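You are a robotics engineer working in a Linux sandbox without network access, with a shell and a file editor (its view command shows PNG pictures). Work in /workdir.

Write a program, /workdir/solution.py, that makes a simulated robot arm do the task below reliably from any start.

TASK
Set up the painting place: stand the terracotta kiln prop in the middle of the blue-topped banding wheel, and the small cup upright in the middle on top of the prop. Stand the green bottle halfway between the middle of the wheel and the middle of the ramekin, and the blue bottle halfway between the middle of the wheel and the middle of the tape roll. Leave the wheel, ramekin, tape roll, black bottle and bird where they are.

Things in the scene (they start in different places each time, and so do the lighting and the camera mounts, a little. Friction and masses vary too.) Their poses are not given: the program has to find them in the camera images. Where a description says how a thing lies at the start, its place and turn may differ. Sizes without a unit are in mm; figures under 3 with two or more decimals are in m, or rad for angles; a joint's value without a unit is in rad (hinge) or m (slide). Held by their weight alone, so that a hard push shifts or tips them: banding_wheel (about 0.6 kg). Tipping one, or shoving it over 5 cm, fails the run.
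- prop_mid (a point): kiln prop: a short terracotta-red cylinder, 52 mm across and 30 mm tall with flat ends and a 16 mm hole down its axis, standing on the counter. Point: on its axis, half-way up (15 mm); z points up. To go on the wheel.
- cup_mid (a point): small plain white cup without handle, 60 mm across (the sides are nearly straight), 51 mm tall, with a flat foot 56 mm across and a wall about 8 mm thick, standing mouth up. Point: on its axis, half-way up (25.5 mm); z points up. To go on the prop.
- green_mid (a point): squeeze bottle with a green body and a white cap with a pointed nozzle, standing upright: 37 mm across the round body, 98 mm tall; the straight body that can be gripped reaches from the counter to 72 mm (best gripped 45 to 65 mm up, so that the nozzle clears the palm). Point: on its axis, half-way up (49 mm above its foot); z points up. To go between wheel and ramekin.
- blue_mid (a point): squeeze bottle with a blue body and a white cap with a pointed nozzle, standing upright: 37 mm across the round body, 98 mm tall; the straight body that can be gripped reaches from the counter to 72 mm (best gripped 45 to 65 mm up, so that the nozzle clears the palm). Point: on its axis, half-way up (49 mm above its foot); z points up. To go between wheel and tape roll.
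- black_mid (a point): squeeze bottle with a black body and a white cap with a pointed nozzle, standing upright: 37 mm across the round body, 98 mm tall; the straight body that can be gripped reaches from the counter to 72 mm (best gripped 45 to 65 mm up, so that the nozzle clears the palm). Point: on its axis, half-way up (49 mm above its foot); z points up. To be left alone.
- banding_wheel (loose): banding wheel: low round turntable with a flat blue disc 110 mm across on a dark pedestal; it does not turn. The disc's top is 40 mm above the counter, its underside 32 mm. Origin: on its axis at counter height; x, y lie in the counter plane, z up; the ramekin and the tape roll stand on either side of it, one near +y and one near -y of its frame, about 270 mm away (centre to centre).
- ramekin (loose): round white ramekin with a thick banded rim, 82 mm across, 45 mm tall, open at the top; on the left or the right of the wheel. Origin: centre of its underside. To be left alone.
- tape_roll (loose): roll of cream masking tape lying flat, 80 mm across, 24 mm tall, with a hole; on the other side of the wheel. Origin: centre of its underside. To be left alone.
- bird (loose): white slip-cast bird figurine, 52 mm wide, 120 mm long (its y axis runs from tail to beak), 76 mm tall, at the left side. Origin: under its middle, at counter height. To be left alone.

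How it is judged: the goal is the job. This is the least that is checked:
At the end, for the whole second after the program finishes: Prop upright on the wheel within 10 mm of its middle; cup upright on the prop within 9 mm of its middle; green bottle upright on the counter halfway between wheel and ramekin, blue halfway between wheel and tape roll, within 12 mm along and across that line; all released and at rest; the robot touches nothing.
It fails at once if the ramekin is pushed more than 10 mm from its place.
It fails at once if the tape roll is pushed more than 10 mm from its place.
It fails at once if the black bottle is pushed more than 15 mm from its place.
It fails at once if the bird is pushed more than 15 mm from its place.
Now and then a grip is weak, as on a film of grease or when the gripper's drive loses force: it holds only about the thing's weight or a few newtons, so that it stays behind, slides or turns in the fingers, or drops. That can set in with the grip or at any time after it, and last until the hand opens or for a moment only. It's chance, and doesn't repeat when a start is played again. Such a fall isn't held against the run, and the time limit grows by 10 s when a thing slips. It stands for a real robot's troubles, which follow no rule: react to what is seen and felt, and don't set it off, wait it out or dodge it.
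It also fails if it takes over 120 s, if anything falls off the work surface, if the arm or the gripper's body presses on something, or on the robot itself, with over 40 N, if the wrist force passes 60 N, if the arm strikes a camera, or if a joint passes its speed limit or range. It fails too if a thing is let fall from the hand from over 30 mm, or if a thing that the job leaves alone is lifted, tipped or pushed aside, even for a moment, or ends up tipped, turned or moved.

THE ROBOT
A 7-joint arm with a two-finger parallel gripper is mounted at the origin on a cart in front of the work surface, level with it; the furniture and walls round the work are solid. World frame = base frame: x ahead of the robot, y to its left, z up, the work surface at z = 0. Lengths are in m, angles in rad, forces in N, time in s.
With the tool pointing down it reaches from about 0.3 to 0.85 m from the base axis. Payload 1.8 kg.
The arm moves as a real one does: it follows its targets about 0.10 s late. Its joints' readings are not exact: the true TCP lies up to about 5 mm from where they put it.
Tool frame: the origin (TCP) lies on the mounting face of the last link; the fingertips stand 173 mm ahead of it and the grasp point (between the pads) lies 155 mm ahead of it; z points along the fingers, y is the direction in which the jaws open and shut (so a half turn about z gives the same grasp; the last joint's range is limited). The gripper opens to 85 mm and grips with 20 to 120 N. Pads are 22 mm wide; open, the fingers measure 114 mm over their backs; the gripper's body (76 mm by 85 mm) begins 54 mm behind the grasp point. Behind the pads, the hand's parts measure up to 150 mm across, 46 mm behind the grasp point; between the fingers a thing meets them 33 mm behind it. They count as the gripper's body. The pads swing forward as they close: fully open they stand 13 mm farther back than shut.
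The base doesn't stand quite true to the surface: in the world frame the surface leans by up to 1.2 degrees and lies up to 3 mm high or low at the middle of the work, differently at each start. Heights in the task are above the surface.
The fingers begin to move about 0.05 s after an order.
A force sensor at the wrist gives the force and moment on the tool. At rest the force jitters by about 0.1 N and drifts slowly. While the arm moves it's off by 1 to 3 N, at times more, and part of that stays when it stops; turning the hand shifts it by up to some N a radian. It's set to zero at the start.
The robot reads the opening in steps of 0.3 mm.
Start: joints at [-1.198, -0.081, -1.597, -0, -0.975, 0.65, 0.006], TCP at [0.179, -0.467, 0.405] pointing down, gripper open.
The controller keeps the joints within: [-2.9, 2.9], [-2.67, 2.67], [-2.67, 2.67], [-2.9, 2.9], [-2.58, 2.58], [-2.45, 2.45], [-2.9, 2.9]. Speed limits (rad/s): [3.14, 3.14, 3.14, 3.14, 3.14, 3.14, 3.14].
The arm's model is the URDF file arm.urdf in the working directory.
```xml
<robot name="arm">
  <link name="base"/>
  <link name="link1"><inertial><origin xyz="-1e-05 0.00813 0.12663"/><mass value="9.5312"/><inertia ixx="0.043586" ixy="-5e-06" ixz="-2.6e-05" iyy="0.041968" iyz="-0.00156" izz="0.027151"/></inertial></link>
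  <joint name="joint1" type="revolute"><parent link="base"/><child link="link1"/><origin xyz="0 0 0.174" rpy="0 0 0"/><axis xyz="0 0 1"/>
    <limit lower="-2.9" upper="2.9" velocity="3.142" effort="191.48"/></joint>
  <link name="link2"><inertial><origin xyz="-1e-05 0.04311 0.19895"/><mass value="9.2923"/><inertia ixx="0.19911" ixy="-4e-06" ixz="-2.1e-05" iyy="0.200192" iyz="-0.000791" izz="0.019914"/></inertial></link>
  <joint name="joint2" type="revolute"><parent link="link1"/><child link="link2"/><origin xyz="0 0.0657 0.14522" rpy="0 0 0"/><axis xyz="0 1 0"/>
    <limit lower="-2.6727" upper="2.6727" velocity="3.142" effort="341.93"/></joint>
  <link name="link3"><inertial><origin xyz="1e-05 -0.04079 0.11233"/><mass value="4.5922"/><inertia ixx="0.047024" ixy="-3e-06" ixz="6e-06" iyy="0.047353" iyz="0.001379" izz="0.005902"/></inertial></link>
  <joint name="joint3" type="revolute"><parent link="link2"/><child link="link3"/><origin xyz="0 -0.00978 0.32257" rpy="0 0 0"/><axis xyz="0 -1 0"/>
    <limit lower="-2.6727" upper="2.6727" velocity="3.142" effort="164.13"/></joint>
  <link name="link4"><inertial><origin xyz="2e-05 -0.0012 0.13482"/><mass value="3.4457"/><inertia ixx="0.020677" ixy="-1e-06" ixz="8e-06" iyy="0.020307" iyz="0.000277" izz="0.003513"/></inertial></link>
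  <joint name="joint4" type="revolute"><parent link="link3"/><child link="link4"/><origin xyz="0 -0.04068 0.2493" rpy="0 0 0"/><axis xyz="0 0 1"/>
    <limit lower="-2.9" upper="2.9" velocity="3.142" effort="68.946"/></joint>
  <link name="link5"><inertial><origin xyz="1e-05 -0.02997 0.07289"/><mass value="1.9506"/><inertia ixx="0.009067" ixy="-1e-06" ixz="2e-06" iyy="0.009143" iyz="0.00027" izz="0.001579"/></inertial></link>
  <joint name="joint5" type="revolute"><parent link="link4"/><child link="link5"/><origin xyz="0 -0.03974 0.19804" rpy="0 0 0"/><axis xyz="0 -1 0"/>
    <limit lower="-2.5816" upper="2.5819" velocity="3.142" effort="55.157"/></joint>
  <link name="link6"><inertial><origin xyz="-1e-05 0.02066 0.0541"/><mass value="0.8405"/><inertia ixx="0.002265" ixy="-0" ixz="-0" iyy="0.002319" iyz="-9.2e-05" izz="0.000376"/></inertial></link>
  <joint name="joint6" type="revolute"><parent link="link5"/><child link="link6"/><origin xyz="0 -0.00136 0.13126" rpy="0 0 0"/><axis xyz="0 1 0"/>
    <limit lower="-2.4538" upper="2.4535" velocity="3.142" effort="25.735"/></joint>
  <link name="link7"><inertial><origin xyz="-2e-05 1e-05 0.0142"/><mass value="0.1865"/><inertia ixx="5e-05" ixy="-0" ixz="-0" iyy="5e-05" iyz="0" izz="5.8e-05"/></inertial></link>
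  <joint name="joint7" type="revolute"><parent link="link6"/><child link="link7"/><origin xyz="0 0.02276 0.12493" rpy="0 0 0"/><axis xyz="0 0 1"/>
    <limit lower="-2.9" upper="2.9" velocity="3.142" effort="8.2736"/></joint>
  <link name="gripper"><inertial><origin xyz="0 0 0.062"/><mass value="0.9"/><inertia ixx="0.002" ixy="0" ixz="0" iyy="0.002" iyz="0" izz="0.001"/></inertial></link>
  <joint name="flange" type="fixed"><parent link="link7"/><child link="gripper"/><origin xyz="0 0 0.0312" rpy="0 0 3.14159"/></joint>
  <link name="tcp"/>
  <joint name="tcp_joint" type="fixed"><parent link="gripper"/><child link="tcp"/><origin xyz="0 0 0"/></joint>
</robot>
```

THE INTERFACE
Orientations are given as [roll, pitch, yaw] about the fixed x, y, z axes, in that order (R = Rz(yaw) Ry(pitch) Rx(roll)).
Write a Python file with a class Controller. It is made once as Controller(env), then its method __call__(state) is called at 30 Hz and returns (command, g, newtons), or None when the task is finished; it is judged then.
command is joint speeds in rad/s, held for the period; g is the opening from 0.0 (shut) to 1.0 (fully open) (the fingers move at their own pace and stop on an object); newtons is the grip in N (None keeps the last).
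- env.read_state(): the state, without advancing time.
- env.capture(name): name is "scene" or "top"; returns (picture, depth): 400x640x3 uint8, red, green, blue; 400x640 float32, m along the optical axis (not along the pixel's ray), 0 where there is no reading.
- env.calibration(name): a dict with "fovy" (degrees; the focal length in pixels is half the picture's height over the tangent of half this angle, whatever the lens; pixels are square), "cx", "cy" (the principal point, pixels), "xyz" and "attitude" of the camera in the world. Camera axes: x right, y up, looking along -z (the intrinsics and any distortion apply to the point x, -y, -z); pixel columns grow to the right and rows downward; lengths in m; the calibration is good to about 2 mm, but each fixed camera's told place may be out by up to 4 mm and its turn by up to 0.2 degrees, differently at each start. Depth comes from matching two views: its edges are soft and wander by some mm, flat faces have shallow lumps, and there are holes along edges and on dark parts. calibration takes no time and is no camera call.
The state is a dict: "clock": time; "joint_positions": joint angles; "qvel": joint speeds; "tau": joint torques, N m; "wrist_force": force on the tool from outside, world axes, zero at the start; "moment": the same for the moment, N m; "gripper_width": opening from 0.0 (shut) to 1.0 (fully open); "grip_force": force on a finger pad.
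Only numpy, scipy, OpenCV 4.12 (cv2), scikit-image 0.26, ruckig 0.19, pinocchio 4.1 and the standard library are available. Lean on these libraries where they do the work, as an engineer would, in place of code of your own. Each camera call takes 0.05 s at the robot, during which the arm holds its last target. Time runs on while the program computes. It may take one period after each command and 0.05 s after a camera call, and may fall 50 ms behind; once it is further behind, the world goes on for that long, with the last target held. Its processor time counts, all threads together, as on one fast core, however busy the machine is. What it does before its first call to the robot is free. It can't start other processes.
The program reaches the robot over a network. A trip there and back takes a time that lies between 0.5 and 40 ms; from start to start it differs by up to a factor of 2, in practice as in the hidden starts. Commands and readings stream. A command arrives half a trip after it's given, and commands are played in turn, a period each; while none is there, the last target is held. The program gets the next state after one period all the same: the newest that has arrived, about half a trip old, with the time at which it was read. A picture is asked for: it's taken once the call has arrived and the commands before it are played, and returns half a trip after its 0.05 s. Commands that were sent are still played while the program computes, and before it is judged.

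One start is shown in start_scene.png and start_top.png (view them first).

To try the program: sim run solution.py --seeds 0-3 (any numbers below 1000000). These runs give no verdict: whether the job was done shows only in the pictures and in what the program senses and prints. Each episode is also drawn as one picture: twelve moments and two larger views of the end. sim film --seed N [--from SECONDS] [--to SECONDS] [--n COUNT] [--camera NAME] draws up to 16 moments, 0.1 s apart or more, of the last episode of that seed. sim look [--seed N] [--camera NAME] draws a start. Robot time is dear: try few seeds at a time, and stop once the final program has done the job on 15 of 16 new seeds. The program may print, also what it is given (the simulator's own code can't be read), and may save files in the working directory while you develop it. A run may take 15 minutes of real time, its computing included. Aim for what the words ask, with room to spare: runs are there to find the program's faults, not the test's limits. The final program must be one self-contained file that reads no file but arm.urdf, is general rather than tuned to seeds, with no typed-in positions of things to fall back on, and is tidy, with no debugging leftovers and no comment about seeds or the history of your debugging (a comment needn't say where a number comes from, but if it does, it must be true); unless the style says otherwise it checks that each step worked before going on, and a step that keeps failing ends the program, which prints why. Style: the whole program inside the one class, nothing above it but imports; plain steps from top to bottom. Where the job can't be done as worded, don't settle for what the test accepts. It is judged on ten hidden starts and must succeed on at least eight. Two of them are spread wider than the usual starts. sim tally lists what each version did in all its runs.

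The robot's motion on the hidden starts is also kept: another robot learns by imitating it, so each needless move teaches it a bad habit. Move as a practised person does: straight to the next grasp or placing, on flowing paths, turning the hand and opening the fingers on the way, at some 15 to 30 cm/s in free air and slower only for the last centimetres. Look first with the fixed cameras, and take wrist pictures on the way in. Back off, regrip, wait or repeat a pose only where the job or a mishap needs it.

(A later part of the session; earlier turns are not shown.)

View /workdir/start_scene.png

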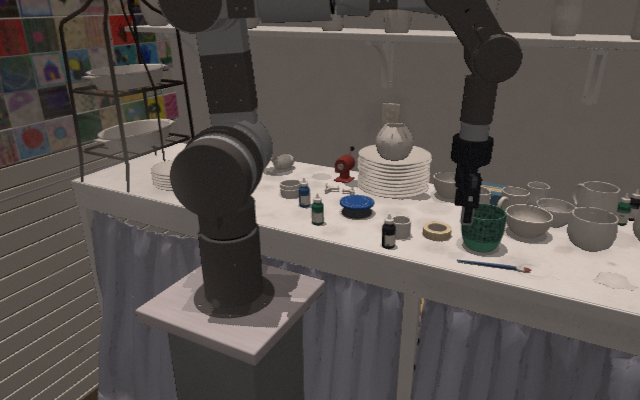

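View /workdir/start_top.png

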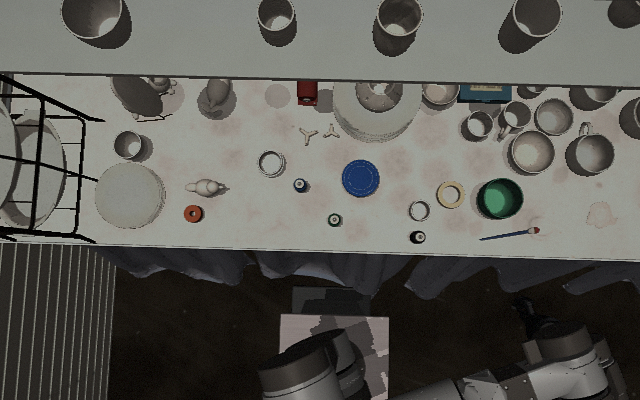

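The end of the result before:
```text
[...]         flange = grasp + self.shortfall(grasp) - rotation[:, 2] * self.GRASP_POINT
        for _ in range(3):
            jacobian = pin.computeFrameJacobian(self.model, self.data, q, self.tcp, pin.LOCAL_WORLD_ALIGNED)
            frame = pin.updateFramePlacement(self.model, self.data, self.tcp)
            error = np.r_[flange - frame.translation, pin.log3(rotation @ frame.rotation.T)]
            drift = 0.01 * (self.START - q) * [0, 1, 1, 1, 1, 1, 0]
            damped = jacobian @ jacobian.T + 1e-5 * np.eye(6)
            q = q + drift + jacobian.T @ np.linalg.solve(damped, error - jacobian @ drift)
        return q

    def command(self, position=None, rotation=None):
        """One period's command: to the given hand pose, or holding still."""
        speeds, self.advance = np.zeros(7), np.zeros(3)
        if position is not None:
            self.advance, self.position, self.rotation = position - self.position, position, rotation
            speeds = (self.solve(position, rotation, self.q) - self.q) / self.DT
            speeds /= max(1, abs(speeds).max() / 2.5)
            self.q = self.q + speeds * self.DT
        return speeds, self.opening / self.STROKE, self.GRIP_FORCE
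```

```bash
cd /workdir && cat solution.py
```

```bash
cd /workdir && time sim run solution.py --seeds 200-203
```

```text
import itertools

import cv2
import numpy as np
import pinocchio as pin
from scipy import ndimage
from scipy.interpolate import BPoly
from scipy.spatial.distance import cdist
from scipy.spatial.transform import Rotation, Slerp


class Controller:
    """Sets up the painting place: prop on the wheel, cup on the prop, a bottle on either side.

    Positions are in the counter's frame as the top camera sees it, z being the height above the
    counter. A thing's position is that of its foot, the hand's that of its grasp point.
    The steps are generators that yield one command per period; `job` runs them in turn.
    """

    DT = 1 / 30
    UP = np.array([0.0, 0.0, 1.0])
    START = (-1.198, -0.081, -1.597, 0.0, -0.975, 0.65, 0.006)
    GRASP_POINT = 0.155
    STROKE = 0.085
    GRIP_FORCE = 25.0
    WEAK_GRIP = 0.85 * GRIP_FORCE
    TOUCH_FORCE = 4.5
    SPEED, TOUCH_SPEED, CLOSING_SPEED = 0.30, 0.025, 0.07
    ACCELERATION, TURN_RATE = 0.9, 1.8
    HALFWAY = 0.012  # how far along or across its line a bottle still counts as halfway
    TRIES = 8

    # radius, height: outer size.
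    # relief: (radius, height) steps from the outside in, as the depth picture shows them.
    # ring: (inner radius, outer radius, height) of the coloured or bright ring seen from above.
    # tint: RGB weights that pick out its colour; None for things without colour.
    # grip: height at which it is held. neck: least width at which it can hang in the fingers.
    # tolerance: how far from its goal it may be left; for a bottle, along and across its line.
    BOTTLE = dict(radius=0.0185, height=0.098, relief=[(0.0185, 0.076), (0.012, 0.086)],
                  ring=(0.004, 0.012, 0.086), grip=0.057, neck=0.018, tolerance=0.008)
    THINGS = {
        "wheel": dict(radius=0.055, height=0.040, relief=[(0.055, 0.040)],
                      ring=(0.0, 0.055, 0.040), tint=(0, -8, 8)),
        "prop": dict(radius=0.026, height=0.030, relief=[(0.026, 0.030), (0.008, 0.0)],
                     ring=(0.008, 0.026, 0.030), tint=(7, -7, 0), grip=0.025, neck=0.044, tolerance=0.007),
        "tape roll": dict(radius=0.040, height=0.024, relief=[(0.039, 0.024), (0.025, 0.0)],
                          ring=(0.026, 0.040, 0.024), tint=(14, 14, -28)),
        "green bottle": dict(BOTTLE, tint=(-18, 36, -18)),
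        "blue bottle": dict(BOTTLE, tint=(0, -20, 20)),
        "black bottle": dict(BOTTLE, tint=None),
        "ramekin": dict(radius=0.041, height=0.045, relief=[(0.040, 0.045), (0.032, 0.006)],
                        ring=(0.0325, 0.0365, 0.045), tint=None),
        "cup": dict(radius=0.030, height=0.051, relief=[(0.030, 0.051), (0.022, 0.006)],
                    ring=(0.026, 0.030, 0.051), tint=None, grip=0.031, neck=0.050, tolerance=0.0065),
    }
    # Each bottle to be moved, and the thing that it goes halfway to.
    BOTTLES = {"green bottle": "ramekin", "blue bottle": "tape roll"}
    MOVABLE = ("prop", "cup", *BOTTLES)

    class Stop(Exception):
        """The job can't go on; the message says why."""

    def __init__(self, env):
        self.env = env
        self.model = pin.buildModelFromUrdf("arm.urdf")
        self.data = self.model.createData()
        self.tcp = self.model.getFrameId("tcp")
        self.q = np.array(self.START)  # the arm's joint target, which the speed commands add up to
        self.opening = self.STROKE
        self.advance = np.zeros(3)  # the hand's step in the last period
        self.share = 0.0  # how far along its path the hand is, from 0 to 1
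        self.unloaded = 0.0  # the wrist's upward force before the last grip
        self.at = {}  # name: position; for a fallen thing, the point under its middle
        self.fallen = {}  # name: direction from its foot to its top
        self.unchecked = set()  # put down, but not yet seen there
        self.steps = self.job()

    def __call__(self, state):
        self.state = state
        try:
            return next(self.steps, None)
        except self.Stop as reason:
            print(f"stopped: {reason}")
            return None

    # ---------------------------------------------------------------- the job

    def job(self):
        self.survey()
        self.spots = {name: self.halfway_spot(name) for name in self.BOTTLES}
        tries = dict.fromkeys(self.MOVABLE, 0)
        while self.left_to_do():
            name, goal = self.next_move()
            tries[name] += 1
            if tries[name] > self.TRIES:
                raise self.Stop(f"the {name} is still not in place after {self.TRIES} tries")
            if name in self.fallen:
                yield from self.turn_over(name, goal)
                all_well = False
            else:
                all_well = yield from self.move(name, goal)
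            if not all_well or not self.left_to_do():
                yield from self.withdraw(min(self.at[name][0] for name in self.MOVABLE) if all_well else self.edge)
                yield from self.take_stock()
        seen = [name for name in self.MOVABLE if name not in self.unchecked]
        print("done:", ", ".join(f"{name} seen {1000 * self.miss(name):.1f} mm off" for name in seen))

    def goal(self, name):
        if name == "prop":
            return self.at["wheel"] + self.THINGS["wheel"]["height"] * self.UP
        if name == "cup":
            prop = self.at["prop"] if self.in_place("prop") else self.goal("prop")
            return prop + self.THINGS["prop"]["height"] * self.UP
        return self.spots[name]

    def off_halfway(self, name, points):
        """How far points lie from a bottle's halfway point: the most of along its line, across it and up."""
        wheel, other = self.at["wheel"], self.at[self.BOTTLES[name]]
        along = (other - wheel) / np.linalg.norm(other - wheel)
        return abs((points - (wheel + other) / 2) @ np.c_[along, np.cross(self.UP, along), self.UP]).max(-1)

    def halfway_spot(self, name):
        """A bottle's halfway point or, if a thing to be left alone crowds it, the nearest place clear of that."""
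        x, y = (offset.ravel() for offset in self.offsets(0.04, 0.001))
        spots = (self.at["wheel"] + self.at[self.BOTTLES[name]]) / 2 + np.c_[x, y, np.zeros(len(x))]
        columns = self.obstacles(*self.MOVABLE)
        columns = columns[cdist(columns[:, :2], spots[:, :2].mean(0)[None])[:, 0] < 0.15]
        gap = (cdist(spots[:, :2], columns[:, :2]) - columns[:, 2]).min(1) - self.THINGS[name]["radius"]
        slack = np.minimum(gap, self.HALFWAY - self.off_halfway(name, spots)).clip(max=0.008)
        best = np.argmin(np.hypot(x, y) - 10 * slack + 100 * np.maximum(0, 0.002 - gap))
        if x[best] or y[best]:
            print(f"the {name}'s place is crowded: it goes {1000 * np.hypot(x[best], y[best]):.0f} mm from halfway")
        return spots[best]

    def miss(self, name):
        if name in self.BOTTLES:
            return self.off_halfway(name, self.at[name])
        return np.linalg.norm(self.at[name] - self.goal(name))

    def in_place(self, name):
        tolerance = self.THINGS[name]["tolerance"]
        if name in self.BOTTLES:
            tolerance = max(tolerance, self.off_halfway(name, self.goal(name)) + 0.0025)
        supported = name != "cup" or self.in_place("prop")
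        return supported and name not in self.fallen and self.miss(name) < tolerance

    def left_to_do(self):
        return [name for name in self.MOVABLE if not self.in_place(name)]

    def nearest_to_goal(self, name, at):
        """The gap between a thing at its goal and the nearest other movable thing, and that thing."""
        goal, radius = self.goal(name), self.THINGS[name]["radius"]
        return min((np.linalg.norm(at[other][:2] - goal[:2]) - self.THINGS[other]["radius"] - radius, other)
                   for other in self.MOVABLE if other != name and (name, other) != ("cup", "prop"))

    def next_move(self):
        """The thing to move next, and where to.

        A fallen thing comes first, once it has room. Else it is the first move of the shortest order
        that finds every goal free, or, if there is none, taking something off a goal.
        """
        for name in self.fallen:
            crowding = [other for other in self.MOVABLE if other not in self.fallen and self.at[other][2] == 0
                        and np.linalg.norm(self.at[other] - self.at[name]) < 0.055 + self.THINGS[other]["radius"]]
            first = (*crowding, name)[0]
            return first, self.free_spot(first, self.at[first])
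        orders = []
        for order in itertools.permutations(self.left_to_do()):
            if "prop" in order and order.index("cup") < order.index("prop"):
                continue
            at, here = dict(self.at), self.position
            cost = 0.15 * order[::-1].index("cup") if "cup" in order else 0.0  # the stack is in the way once built
            for name in order:
                gap = self.nearest_to_goal(name, at)[0]
                if name in self.BOTTLES and self.off_halfway(name, self.goal(name)) > 0.001:
                    cost -= 0.4 * order.index(name)  # a crowded place is safer once the grips have calibrated the arm
                cost += np.linalg.norm(at[name][:2] - here[:2]) + 25 * max(0, 0.055 - gap) + 10 * (gap < 0.012)
                at[name] = here = self.goal(name)
            orders.append((cost, order[0]))
        name = min(orders)[1]
        gap, other = self.nearest_to_goal(name, self.at)
        return (name, self.goal(name)) if gap >= 0.012 else (other, self.free_spot(other, self.at[other]))

    # ---------------------------------------------------------------- the steps

    def move(self, name, goal):
        """Takes an upright thing to a goal. False if something went amiss that needs a fresh look."""
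        grasp = self.THINGS[name]["grip"] * self.UP
        if self.is_over(self.at[name]):
            turn, path = self.rotation, self.line(self.at[name] + grasp)
        else:
            turn = self.best_turn(name, self.at[name] + grasp, later=goal + grasp)
            path = self.route(self.at[name] + grasp, turn, self.wide(name))
        if not (yield from self.reach(name, path, turn)) or not self.check_placed():
            return False
        if name == "cup" and goal[2] > 0:
            if not self.in_place("prop"):
                return True
            goal = self.goal(name)
        if not (yield from self.grip(name)):
            return False
        return (yield from self.put_down(name, goal))

    def reach(self, name, path, turn):
        """Brings the open fingers down round a thing. False if one of them lands on something."""
        before = self.state
        for command in self.follow(path, turn, self.wide(name), arrive=[(0.035, 0.10)]):
            yield command
            if self.share < 0.999:
                before = self.state
            elif self.state["wrist_force"][2] > before["wrist_force"][2] + 2 * self.TOUCH_FORCE:
                print(f"bumped into something at the {name}")
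                # The moment tells which finger landed; the thing stands further that way than thought.
                self.recalibrate(0.008 * np.sign((self.state["moment"] - before["moment"]) @ turn[:, 0]) * turn[:, 1])
                yield self.command(self.position + 0.01 * self.UP, self.rotation)
                return False
        return True

    def grip(self, name):
        """Closes the fingers on the thing. True if they hold something of its width."""
        diameter = 2 * self.THINGS[name]["radius"]
        felt, self.unloaded = [], self.state["wrist_force"][2]
        while self.opening > diameter - 0.012 and self.state["grip_force"] < 4:
            self.opening -= self.CLOSING_SPEED * self.DT
            yield self.command()
            felt.append((self.width(), self.state["grip_force"], self.state["moment"] @ self.rotation[:, 0]))
        self.opening = 0.0
        yield from self.wait(0.07)
        yield from self.wait(0.2, until=lambda: self.state["grip_force"] > self.WEAK_GRIP)
        if not diameter - 0.007 < self.width() < diameter + 0.004:
            print(f"missed the {name}")
            yield from self.let_go(self.wide(name))
            return False
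        if name not in self.fallen and felt:
            # Where the thing was felt, against where it was seen, tells how far arm and camera disagree.
            jaws = self.rotation[:, 1]
            seen = (self.at[name] - self.hand_pose(self.state["joint_positions"])[0]) @ jaws
            self.recalibrate((seen - self.off_centre(np.array(felt), diameter)) * jaws)
        return True

    def recalibrate(self, shift):
        """Takes note that the hand is this much further along, in the camera's frame, than was thought."""
        self.origin = self.origin - shift
        self.position = self.position + shift

    @staticmethod
    def off_centre(felt, diameter):
        """How far along the jaws a thing stood from their middle, from rows of (width, pad force, moment).

        The width at the first touch gives the distance, the step in the wrist's moment the side.
        """
        widths, forces, moments = felt.T
        first = np.argmax(forces > 0.002)
        pushing = moments[first:][widths[first:] > diameter + 0.001]
        if first == 0 or len(pushing) == 0:
            return 0.0
        step = pushing.mean() - moments[:first][-6:].mean()
        return -np.sign(step) * (abs(step) > 0.015) * (widths[first - 1:first + 1].mean() - diameter) / 2

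    def put_down(self, name, goal):
        """Stands the held thing at the goal, or, if the grip weakens, on the handiest safe place."""
        grasp = self.THINGS[name]["grip"] * self.UP
        jaws, gripped_at = self.rotation[:, 1], self.position
        start = self.at[name] = self.at[name] + ((gripped_at - self.at[name]) @ jaws) * jaws  # centred by the jaws
        turn = self.best_turn(name, goal + grasp)
        outcome = yield from self.carry(name, goal + grasp, turn)
        if outcome == "weak":
            print(f"the grip on the {name} is weak: setting it down")
            places = [(start, 0.04), (goal, 0.08), (self.free_spot(name, self.position), 0.0)]
            goal = min(places, key=lambda place: np.linalg.norm(place[0][:2] - self.position[:2]) - place[1])[0]
            if goal is start:
                outcome = yield from self.carry(name, gripped_at, self.rotation, wary=True, probe=0.0)
            else:
                outcome = yield from self.carry(name, goal + grasp, self.best_turn(name, goal + grasp), wary=True)
        yield from self.let_go(self.wide(name))
        if outcome != "down":
            print(f"the {name} {'slipped out of the fingers' if outcome == 'lost' else 'was not felt to stand'}")
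            return False
        if goal is not start:
            self.at[name] = goal
            self.unchecked.add(name)
        return True

    def carry(self, name, end, turn, wary=False, probe=0.010):
        """Carries the held thing to a hand pose and lowers it, up to `probe` further, until it stands.
< truncated lines 286-594 >
...ts), 0.002), points[:, 2] + 0.012]

    # ---------------------------------------------------------------- planning

    def wide(self, name):
        """The opening with which the fingers go round a thing."""
        return min(self.STROKE, 2 * self.THINGS[name]["radius"] + 0.036)

    def is_over(self, point, within=0.012):
        return np.linalg.norm(self.position[:2] - point[:2]) < within

    def obstacles(self, *without):
        """Everything on the counter but the named things, as columns (x, y, radius, height)."""
        columns = [self.clutter]
        for name, foot in self.at.items():
            radius, height = self.THINGS[name]["radius"], self.THINGS[name]["height"]
            if name in without:
                continue
            if name in self.fallen:
                ends = foot + np.outer([-0.35, 0, 0.35], height * self.fallen[name])
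                columns.append([[*end[:2], radius, 2 * radius] for end in ends])
            elif "bottle" in name:
                columns.append([[*foot[:2], r, foot[2] + top] for r, top in self.BOTTLE["relief"] + [(0.005, height)]])
            else:
                columns.append([[*foot[:2], radius, foot[2] + height]])
        return np.vstack(columns)

    def hand_parts(self, opening, held=None, hang=0.0):
        """The hand as upright pucks (x, y, z, radius, half height) about the grasp point, in tool axes."""
        half = opening / 2
        side = [(0, half + 0.006, 0.005, 0.011, 0.012), (0, half + 0.010, -0.022, 0.014, 0.014),
                (0, min(half + 0.020, 0.057), -0.050, 0.019, 0.016), (0, 0.022, -0.052, 0.020, 0.019),
                (0, 0.008, -0.094, 0.041, 0.040)]
        parts = side + [(x, -y, z, r, h) for x, y, z, r, h in side]
        parts += [(0, 0, -0.17, 0.060, 0.045), (0, 0, -0.28, 0.075, 0.065)]
        if held:
            thing = self.THINGS[held]
            below = thing["grip"] + hang
            parts.append((0, 0, 0, 0.06, 0.06) if held in self.fallen else (0, 0, below / 2, thing["radius"], below / 2))
        return np.array(parts)

    @staticmethod
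    def gaps(positions, rotations, parts, columns):
        """Level and upward gaps between the hand and the columns, indexed by pose, part and column."""
        centres = np.float32(positions[:, None] + parts[:, :3] @ rotations.transpose(0, 2, 1))
        low, high = centres[..., :2].min((0, 1)) - 0.11, centres[..., :2].max((0, 1)) + 0.11
        columns = np.float32(columns[((columns[:, :2] > low) & (columns[:, :2] < high)).all(1)])
        x, y, z = centres.transpose(2, 0, 1)[..., None]
        level = np.sqrt((x - columns[:, 0]) ** 2 + (y - columns[:, 1]) ** 2) - columns[:, 2]
        return level - np.float32(parts[:, 3:4]), z - np.float32(parts[:, 4:5]) - columns[:, 3]

    def room(self, name, positions, rotations):
        """For each pose of the hand, open or shut round a thing, its clearance from all else, up to what is ample."""
        positions = np.broadcast_to(positions, (len(rotations), 3))
        parts = np.vstack([self.hand_parts(self.wide(name)), self.hand_parts(2 * self.THINGS[name]["radius"])])
        level, upward = self.gaps(positions, rotations, parts, self.obstacles(name))
        return np.maximum(level, 2 * upward).min((1, 2), initial=0.022)

    def free_spot(self, name, near):
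        """A roomy place for a thing on the counter, close to a point and clear of the goals."""
        spots = np.mgrid[self.edge + 0.08:0.65:0.02, -0.4:0.41:0.02].reshape(2, -1).T
        goals = [[*self.goal(bottle)[:2], 0.02, 0] for bottle in self.BOTTLES if bottle != name]
        columns = np.vstack([self.obstacles(name), goals])
        room = (cdist(spots, columns[:, :2]) - columns[:, 2]).min(1)
        cost = np.linalg.norm(spots - near[:2], axis=1) - 10 * np.minimum(room, 0.075)
        return np.r_[spots[cost.argmin()], 0]

    def pointing_down(self, turns):
        """Rotations of the hand pointing down, with its jaws turned by these angles from how they lie now."""
        yaw = np.arctan2(self.rotation[0, 1], -self.rotation[1, 1])
        return Rotation.from_euler("xz", np.c_[np.full(len(turns), np.pi), yaw + turns]).as_matrix()

    def best_turn(self, name, position, later=None):
        """The downward rotation with room at a position, and if it can at a later one, for little turning."""
        turns = np.radians(np.arange(-100, 101, 10))
        rotations = self.pointing_down(turns)
        swing = np.arctan2(position[1], position[0]) - np.arctan2(self.position[1], self.position[0])
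        last_joint = abs(self.q[6] + swing - turns)
        cost = (0.006 if later is None else 0.003) * abs(turns) + 0.05 * np.maximum(0, last_joint - 2.2)
        cost -= self.room(name, position, rotations)
        if later is not None:
            # Turning a held thing also turns any error in how it sits between the fingers.
            cost += 0.6 * (0.010 * abs(turns[:, None] - turns) - self.room(name, later, rotations)).min(1)
        return rotations[cost.argmin()]

    def best_pose(self, name, options):
        """Of options (position, rotation, extra cost, ...), the roomy and handy one that the arm can reach."""
        positions, rotations, extras = (np.array(column) for column in list(zip(*options))[:3])
        turning = Rotation.from_matrix(rotations @ self.rotation.T).magnitude()
        room = self.room(name, positions, rotations)
        for index in np.argsort(extras + 0.002 * turning - room):
            if room[index] > -0.004 and self.can_reach(positions[index], rotations[index]):
                return options[index]
        raise self.Stop(f"can't turn the {name} upright from where it lies")

    def can_reach(self, position, rotation):
        """Whether the arm gets to a pose within its joints' ranges, and keeps its wrist clear of its base."""
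        q, shares = self.q, np.linspace(0, 1, 30)
        for share, turn in zip(shares, self.turning(rotation, shares)):
            before, q = q, self.solve(self.position + share * (position - self.position), turn, q)
            if (abs(q) > self.model.upperPositionLimit - 0.05 - 0.2 * share).any() or abs(q - before).max() > 0.4:
                return False
        wrist = position - 0.31 * rotation[:, 2]
        return np.linalg.norm(wrist[:2]) > 0.28 and np.linalg.norm(self.hand_pose(q)[0] - position) < 0.002

    def turning(self, rotation, shares):
        """The hand's rotations at these shares of the way to `rotation`, which it has before the end."""
        eased = np.clip(shares / 0.9, 0, 1)
        return Slerp([0, 1], Rotation.from_matrix([self.rotation, rotation]))(eased**2 * (3 - 2 * eased)).as_matrix()

    def line(self, end):
        """The straight path from here to `end`: rows of (x, y, z, share of the way)."""
        return np.array([[*self.position, 0], [*end, 1]])

    def clear_height(self, name, point):
        """The hand's height at which a held thing is above all that stands close beside it at a point."""
        thing, columns = self.THINGS[name], self.obstacles(name)
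        close = cdist(columns[:, :2], [point[:2]])[:, 0] < columns[:, 2] + thing["radius"] + 0.012
        return columns[close, 3].max(initial=0) + thing["grip"]

    def route(self, end, rotation, opening, held=None, hang=0.0):
        """The cheapest arch from here to `end` that clears everything: rows of (x, y, z, share of the way)."""
        start = self.position
        parts, columns = self.hand_parts(max(opening, self.opening), held, hang), self.obstacles(held)
        along = end[:2] - start[:2]
        span = np.linalg.norm(along)
        across = np.array([-along[1], along[0]]) / max(span, 1e-6)
        weights = BPoly(np.eye(6)[:, None], [0, 1])(np.linspace(0, 1, 121))
        shares = weights @ [0, 0, 0.2, 0.8, 1, 1]
        checked = slice(5, -5, 5)
        rotations = self.turning(rotation, shares[checked])
        # The margin shrinks towards either end, where the hand has to come close.
        margin = np.minimum(0.5 * max(span, 0.15) * np.minimum(shares, 1 - shares)[checked], 0.02)

        # The hand goes straight up and down near a held thing's place, and past a thing between the open fingers.
        if held:
            feet = [max(start[2] + (0 if hang else 0.02), self.clear_height(held, start)),
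                    max(end[2] + 0.03, self.clear_height(held, end)) + hang]
        else:
            feet = [columns[cdist(columns[:, :2], [point[:2]])[:, 0] < 0.02, 3].max(initial=point[2])
                    for point in (start, end)]
        rises = [np.arange(0.03 if foot > point[2] else -0.06, 0.22, 0.012) for foot, point in zip(feet, (start, end))]
        first, last = (np.array(list(itertools.product(*rises))) + feet).T
        z = np.column_stack(np.broadcast_arrays(feet[0], first, first, last, last, feet[1])) @ weights.T

        bystanders = columns[cdist(columns[:, :2], [self.at["wheel"][:2]])[:, 0] > 0.02]
        best_cost, best = np.inf, None
        for bow in (0, -0.06, 0.06, -0.12, 0.12):
            xy = start[:2] + np.outer(shares, along) + np.outer(weights @ [0, 0, bow, bow, 0, 0], across)
            level, upward = self.gaps(np.c_[xy[checked], np.zeros(len(margin))], rotations, parts, columns)
            floor = np.where(level < margin[:, None, None], -upward, 0).max((1, 2), initial=0.03 + hang) + margin
            length = np.hypot(np.linalg.norm(np.diff(xy, axis=0), axis=1), np.diff(z, axis=1)).sum(1)
            cost = length + 0.4 * abs(bow) + 100 * (floor - z[:, checked])[:, margin > 0.002].max(1, initial=0)
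            if held:
                # Carry low, over bare counter and away from its edge, where a drop does least harm.
                over_things = (cdist(xy[checked], bystanders[:, :2]) < bystanders[:, 2] + 0.035).any(1).mean()
                cost += 0.5 * z.max(1) + span * over_things + 5 * max(0, self.edge + 0.06 - xy[:, 0].mean())
            if cost.min() < best_cost:
                best_cost, best = cost.min(), np.c_[xy, z[cost.argmin()], shares]
            if not held and best_cost < 1.25 * length.min():
                break
        return np.vstack([[*start, 0], best, [*end, 1]])

    # ---------------------------------------------------------------- moving

    def width(self):
        return self.state["gripper_width"] * self.STROKE

    @staticmethod
    def outwards(point):
        """The level direction from the base axis to a point."""
        return np.r_[point[:2], 0] / np.linalg.norm(point[:2])

    def shortfall(self, point):
        """How far short of where the joints put it the grasp point stays, as fitted to grips and placings."""
        return (0.011 - 0.011 * np.linalg.norm(point[:2])) * self.outwards(point)

    def hand_pose(self, q):
        pin.framesForwardKinematics(self.model, self.data, np.asarray(q))
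        frame = self.data.oMf[self.tcp]
        grasp = frame.translation + frame.rotation[:, 2] * self.GRASP_POINT
        grasp -= self.shortfall(grasp)
        return self.lean.T @ (grasp - self.origin), self.lean.T @ frame.rotation

    def solve(self, position, rotation, q):
        """Joint angles near q for a hand pose, with the spare freedom drifting to the start posture."""
        rotation = self.lean @ rotation
        grasp = self.lean @ position + self.origin
        flange = grasp + self.shortfall(grasp) - rotation[:, 2] * self.GRASP_POINT
        for _ in range(3):
            jacobian = pin.computeFrameJacobian(self.model, self.data, q, self.tcp, pin.LOCAL_WORLD_ALIGNED)
            frame = pin.updateFramePlacement(self.model, self.data, self.tcp)
            error = np.r_[flange - frame.translation, pin.log3(rotation @ frame.rotation.T)]
            drift = 0.01 * (self.START - q) * [0, 1, 1, 1, 1, 1, 0]
            damped = jacobian @ jacobian.T + 1e-5 * np.eye(6)
            q = q + drift + jacobian.T @ np.linalg.solve(damped, error - jacobian @ drift)
        return q

    def command(self, position=None, rotation=None):
        """One period's command: to the given hand pose, or holding still."""
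        speeds, self.advance = np.zeros(7), np.zeros(3)
        if position is not None:
            self.advance, self.position, self.rotation = position - self.position, position, rotation
            speeds = (self.solve(position, rotation, self.q) - self.q) / self.DT
            speeds /= max(1, abs(speeds).max() / 2.5)
            self.q = self.q + speeds * self.DT
        return speeds, self.opening / self.STROKE, self.GRIP_FORCE

    def wait(self, seconds, until=lambda: False):
        for _ in range(round(seconds / self.DT)):
            if until():
                return
            yield self.command()

    def brake(self):
        while np.linalg.norm(self.advance) > 0.002:
            yield self.command(self.position + self.advance * (1 - 0.002 / np.linalg.norm(self.advance)), self.rotation)

    def follow(self, path, rotation, opening=None, leave=(), arrive=()):
        """Runs along a path as fast as its bends allow, turning the hand and setting the fingers on the way.

        `leave` and `arrive` list (distance from that end, speed limit).
        """
        marks = np.r_[0, np.cumsum(np.linalg.norm(np.diff(path[:, :3], axis=0), axis=1) + 1e-9)]
        s, step = np.linspace(0, marks[-1], int(marks[-1] / 0.002) + 3, retstep=True)
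        path = np.column_stack([np.interp(s, marks, column) for column in path.T])
        bend = np.linalg.norm(np.gradient(np.gradient(path[:, :3], step, axis=0), step, axis=0), axis=1)
        turns = Rotation.from_matrix(self.turning(rotation, path[:, 3]))
        twist = np.r_[0, (turns[1:] * turns[:-1].inv()).magnitude()] / step
        limit = np.minimum(np.sqrt(1.5 * self.ACCELERATION / (ndimage.uniform_filter1d(bend, 5) + 1e-6)),
                           self.TURN_RATE / (twist + 1e-6)).clip(0.01, self.SPEED)
        for distances, zones in ((s, leave), (s[-1] - s, arrive)):
            for stretch, speed in zones:
                limit = np.where(distances < stretch, np.minimum(limit, speed), limit)
        limit[[0, -1]] = 0

        # Speed up and slow down evenly between the limits, then round off the changes.
        gain = 2 * self.ACCELERATION * s
        speed = np.sqrt(np.minimum(np.minimum.accumulate(limit**2 - gain) + gain,
                                   np.minimum.accumulate((limit**2 + gain)[::-1])[::-1] - gain).clip(0))
        times = np.r_[0, np.cumsum(2 * step / (speed[1:] + speed[:-1]))]
        ticks = np.interp(np.arange(-self.DT, times[-1] + 3 * self.DT, self.DT), times, s)
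        ticks = ndimage.uniform_filter1d(ticks, 5, mode="nearest")
        poses = np.column_stack([np.interp(ticks, s, column) for column in path.T])
        for pose, turn in zip(poses, self.turning(rotation, poses[:, 3])):
            self.share = pose[3]
            if opening is not None and self.share > 0.3:
                self.opening = opening
            yield self.command(pose[:3], turn)
```

```text
seed 200: ran (24.07 s, 0.11 s of it while the program computed)
  peaks (forces smoothed over 0.04 s; joint_speed as a share of its limit): {'wrist_N': 16.29, 'joint_speed': 0.54}
  printed:
    done: prop seen 1.1 mm off, cup seen 3.2 mm off, green bottle seen 1.7 mm off, blue bottle seen 1.1 mm off
seed 201: ran (24.22 s, 0.17 s of it while the program computed)
  peaks (forces smoothed over 0.04 s; joint_speed as a share of its limit): {'wrist_N': 18.6, 'joint_speed': 0.28}
  printed:
    the green bottle's place is crowded: it goes 8 mm from halfway
    the grip on the cup is weak: setting it down
    done: prop seen 3.5 mm off, cup seen 3.4 mm off, green bottle seen 5.9 mm off, blue bottle seen 2.5 mm off
seed 202: ran (23.57 s, 0.18 s of it while the program computed)
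  peaks (forces smoothed over 0.04 s; joint_speed as a share of its limit): {'wrist_N': 19.37, 'joint_speed': 0.38}
  printed:
    done: prop seen 2.1 mm off, cup seen 2.1 mm off, green bottle seen 0.5 mm off, blue bottle seen 1.4 mm off
seed 203: ran (24.5 s, 0.14 s of it while the program computed)
  peaks (forces smoothed over 0.04 s; joint_speed as a share of its limit): {'wrist_N': 18.72, 'joint_speed': 0.28}
  printed:
    the grip on the blue bottle is weak: setting it down
    done: prop seen 2.0 mm off, cup seen 1.4 mm off, green bottle seen 1.5 mm off, blue bottle seen 0.5 mm off
seed 200 drawn, picture: /workdir/pics/film_101_200.png
seed 201 drawn, picture: /workdir/pics/film_101_201.png
seed 202 drawn, picture: /workdir/pics/film_101_202.png
seed 203 drawn, picture: /workdir/pics/film_101_203.png
4 run

real	2m31.161s
user	0m0.060s
sys	0m0.020s
```

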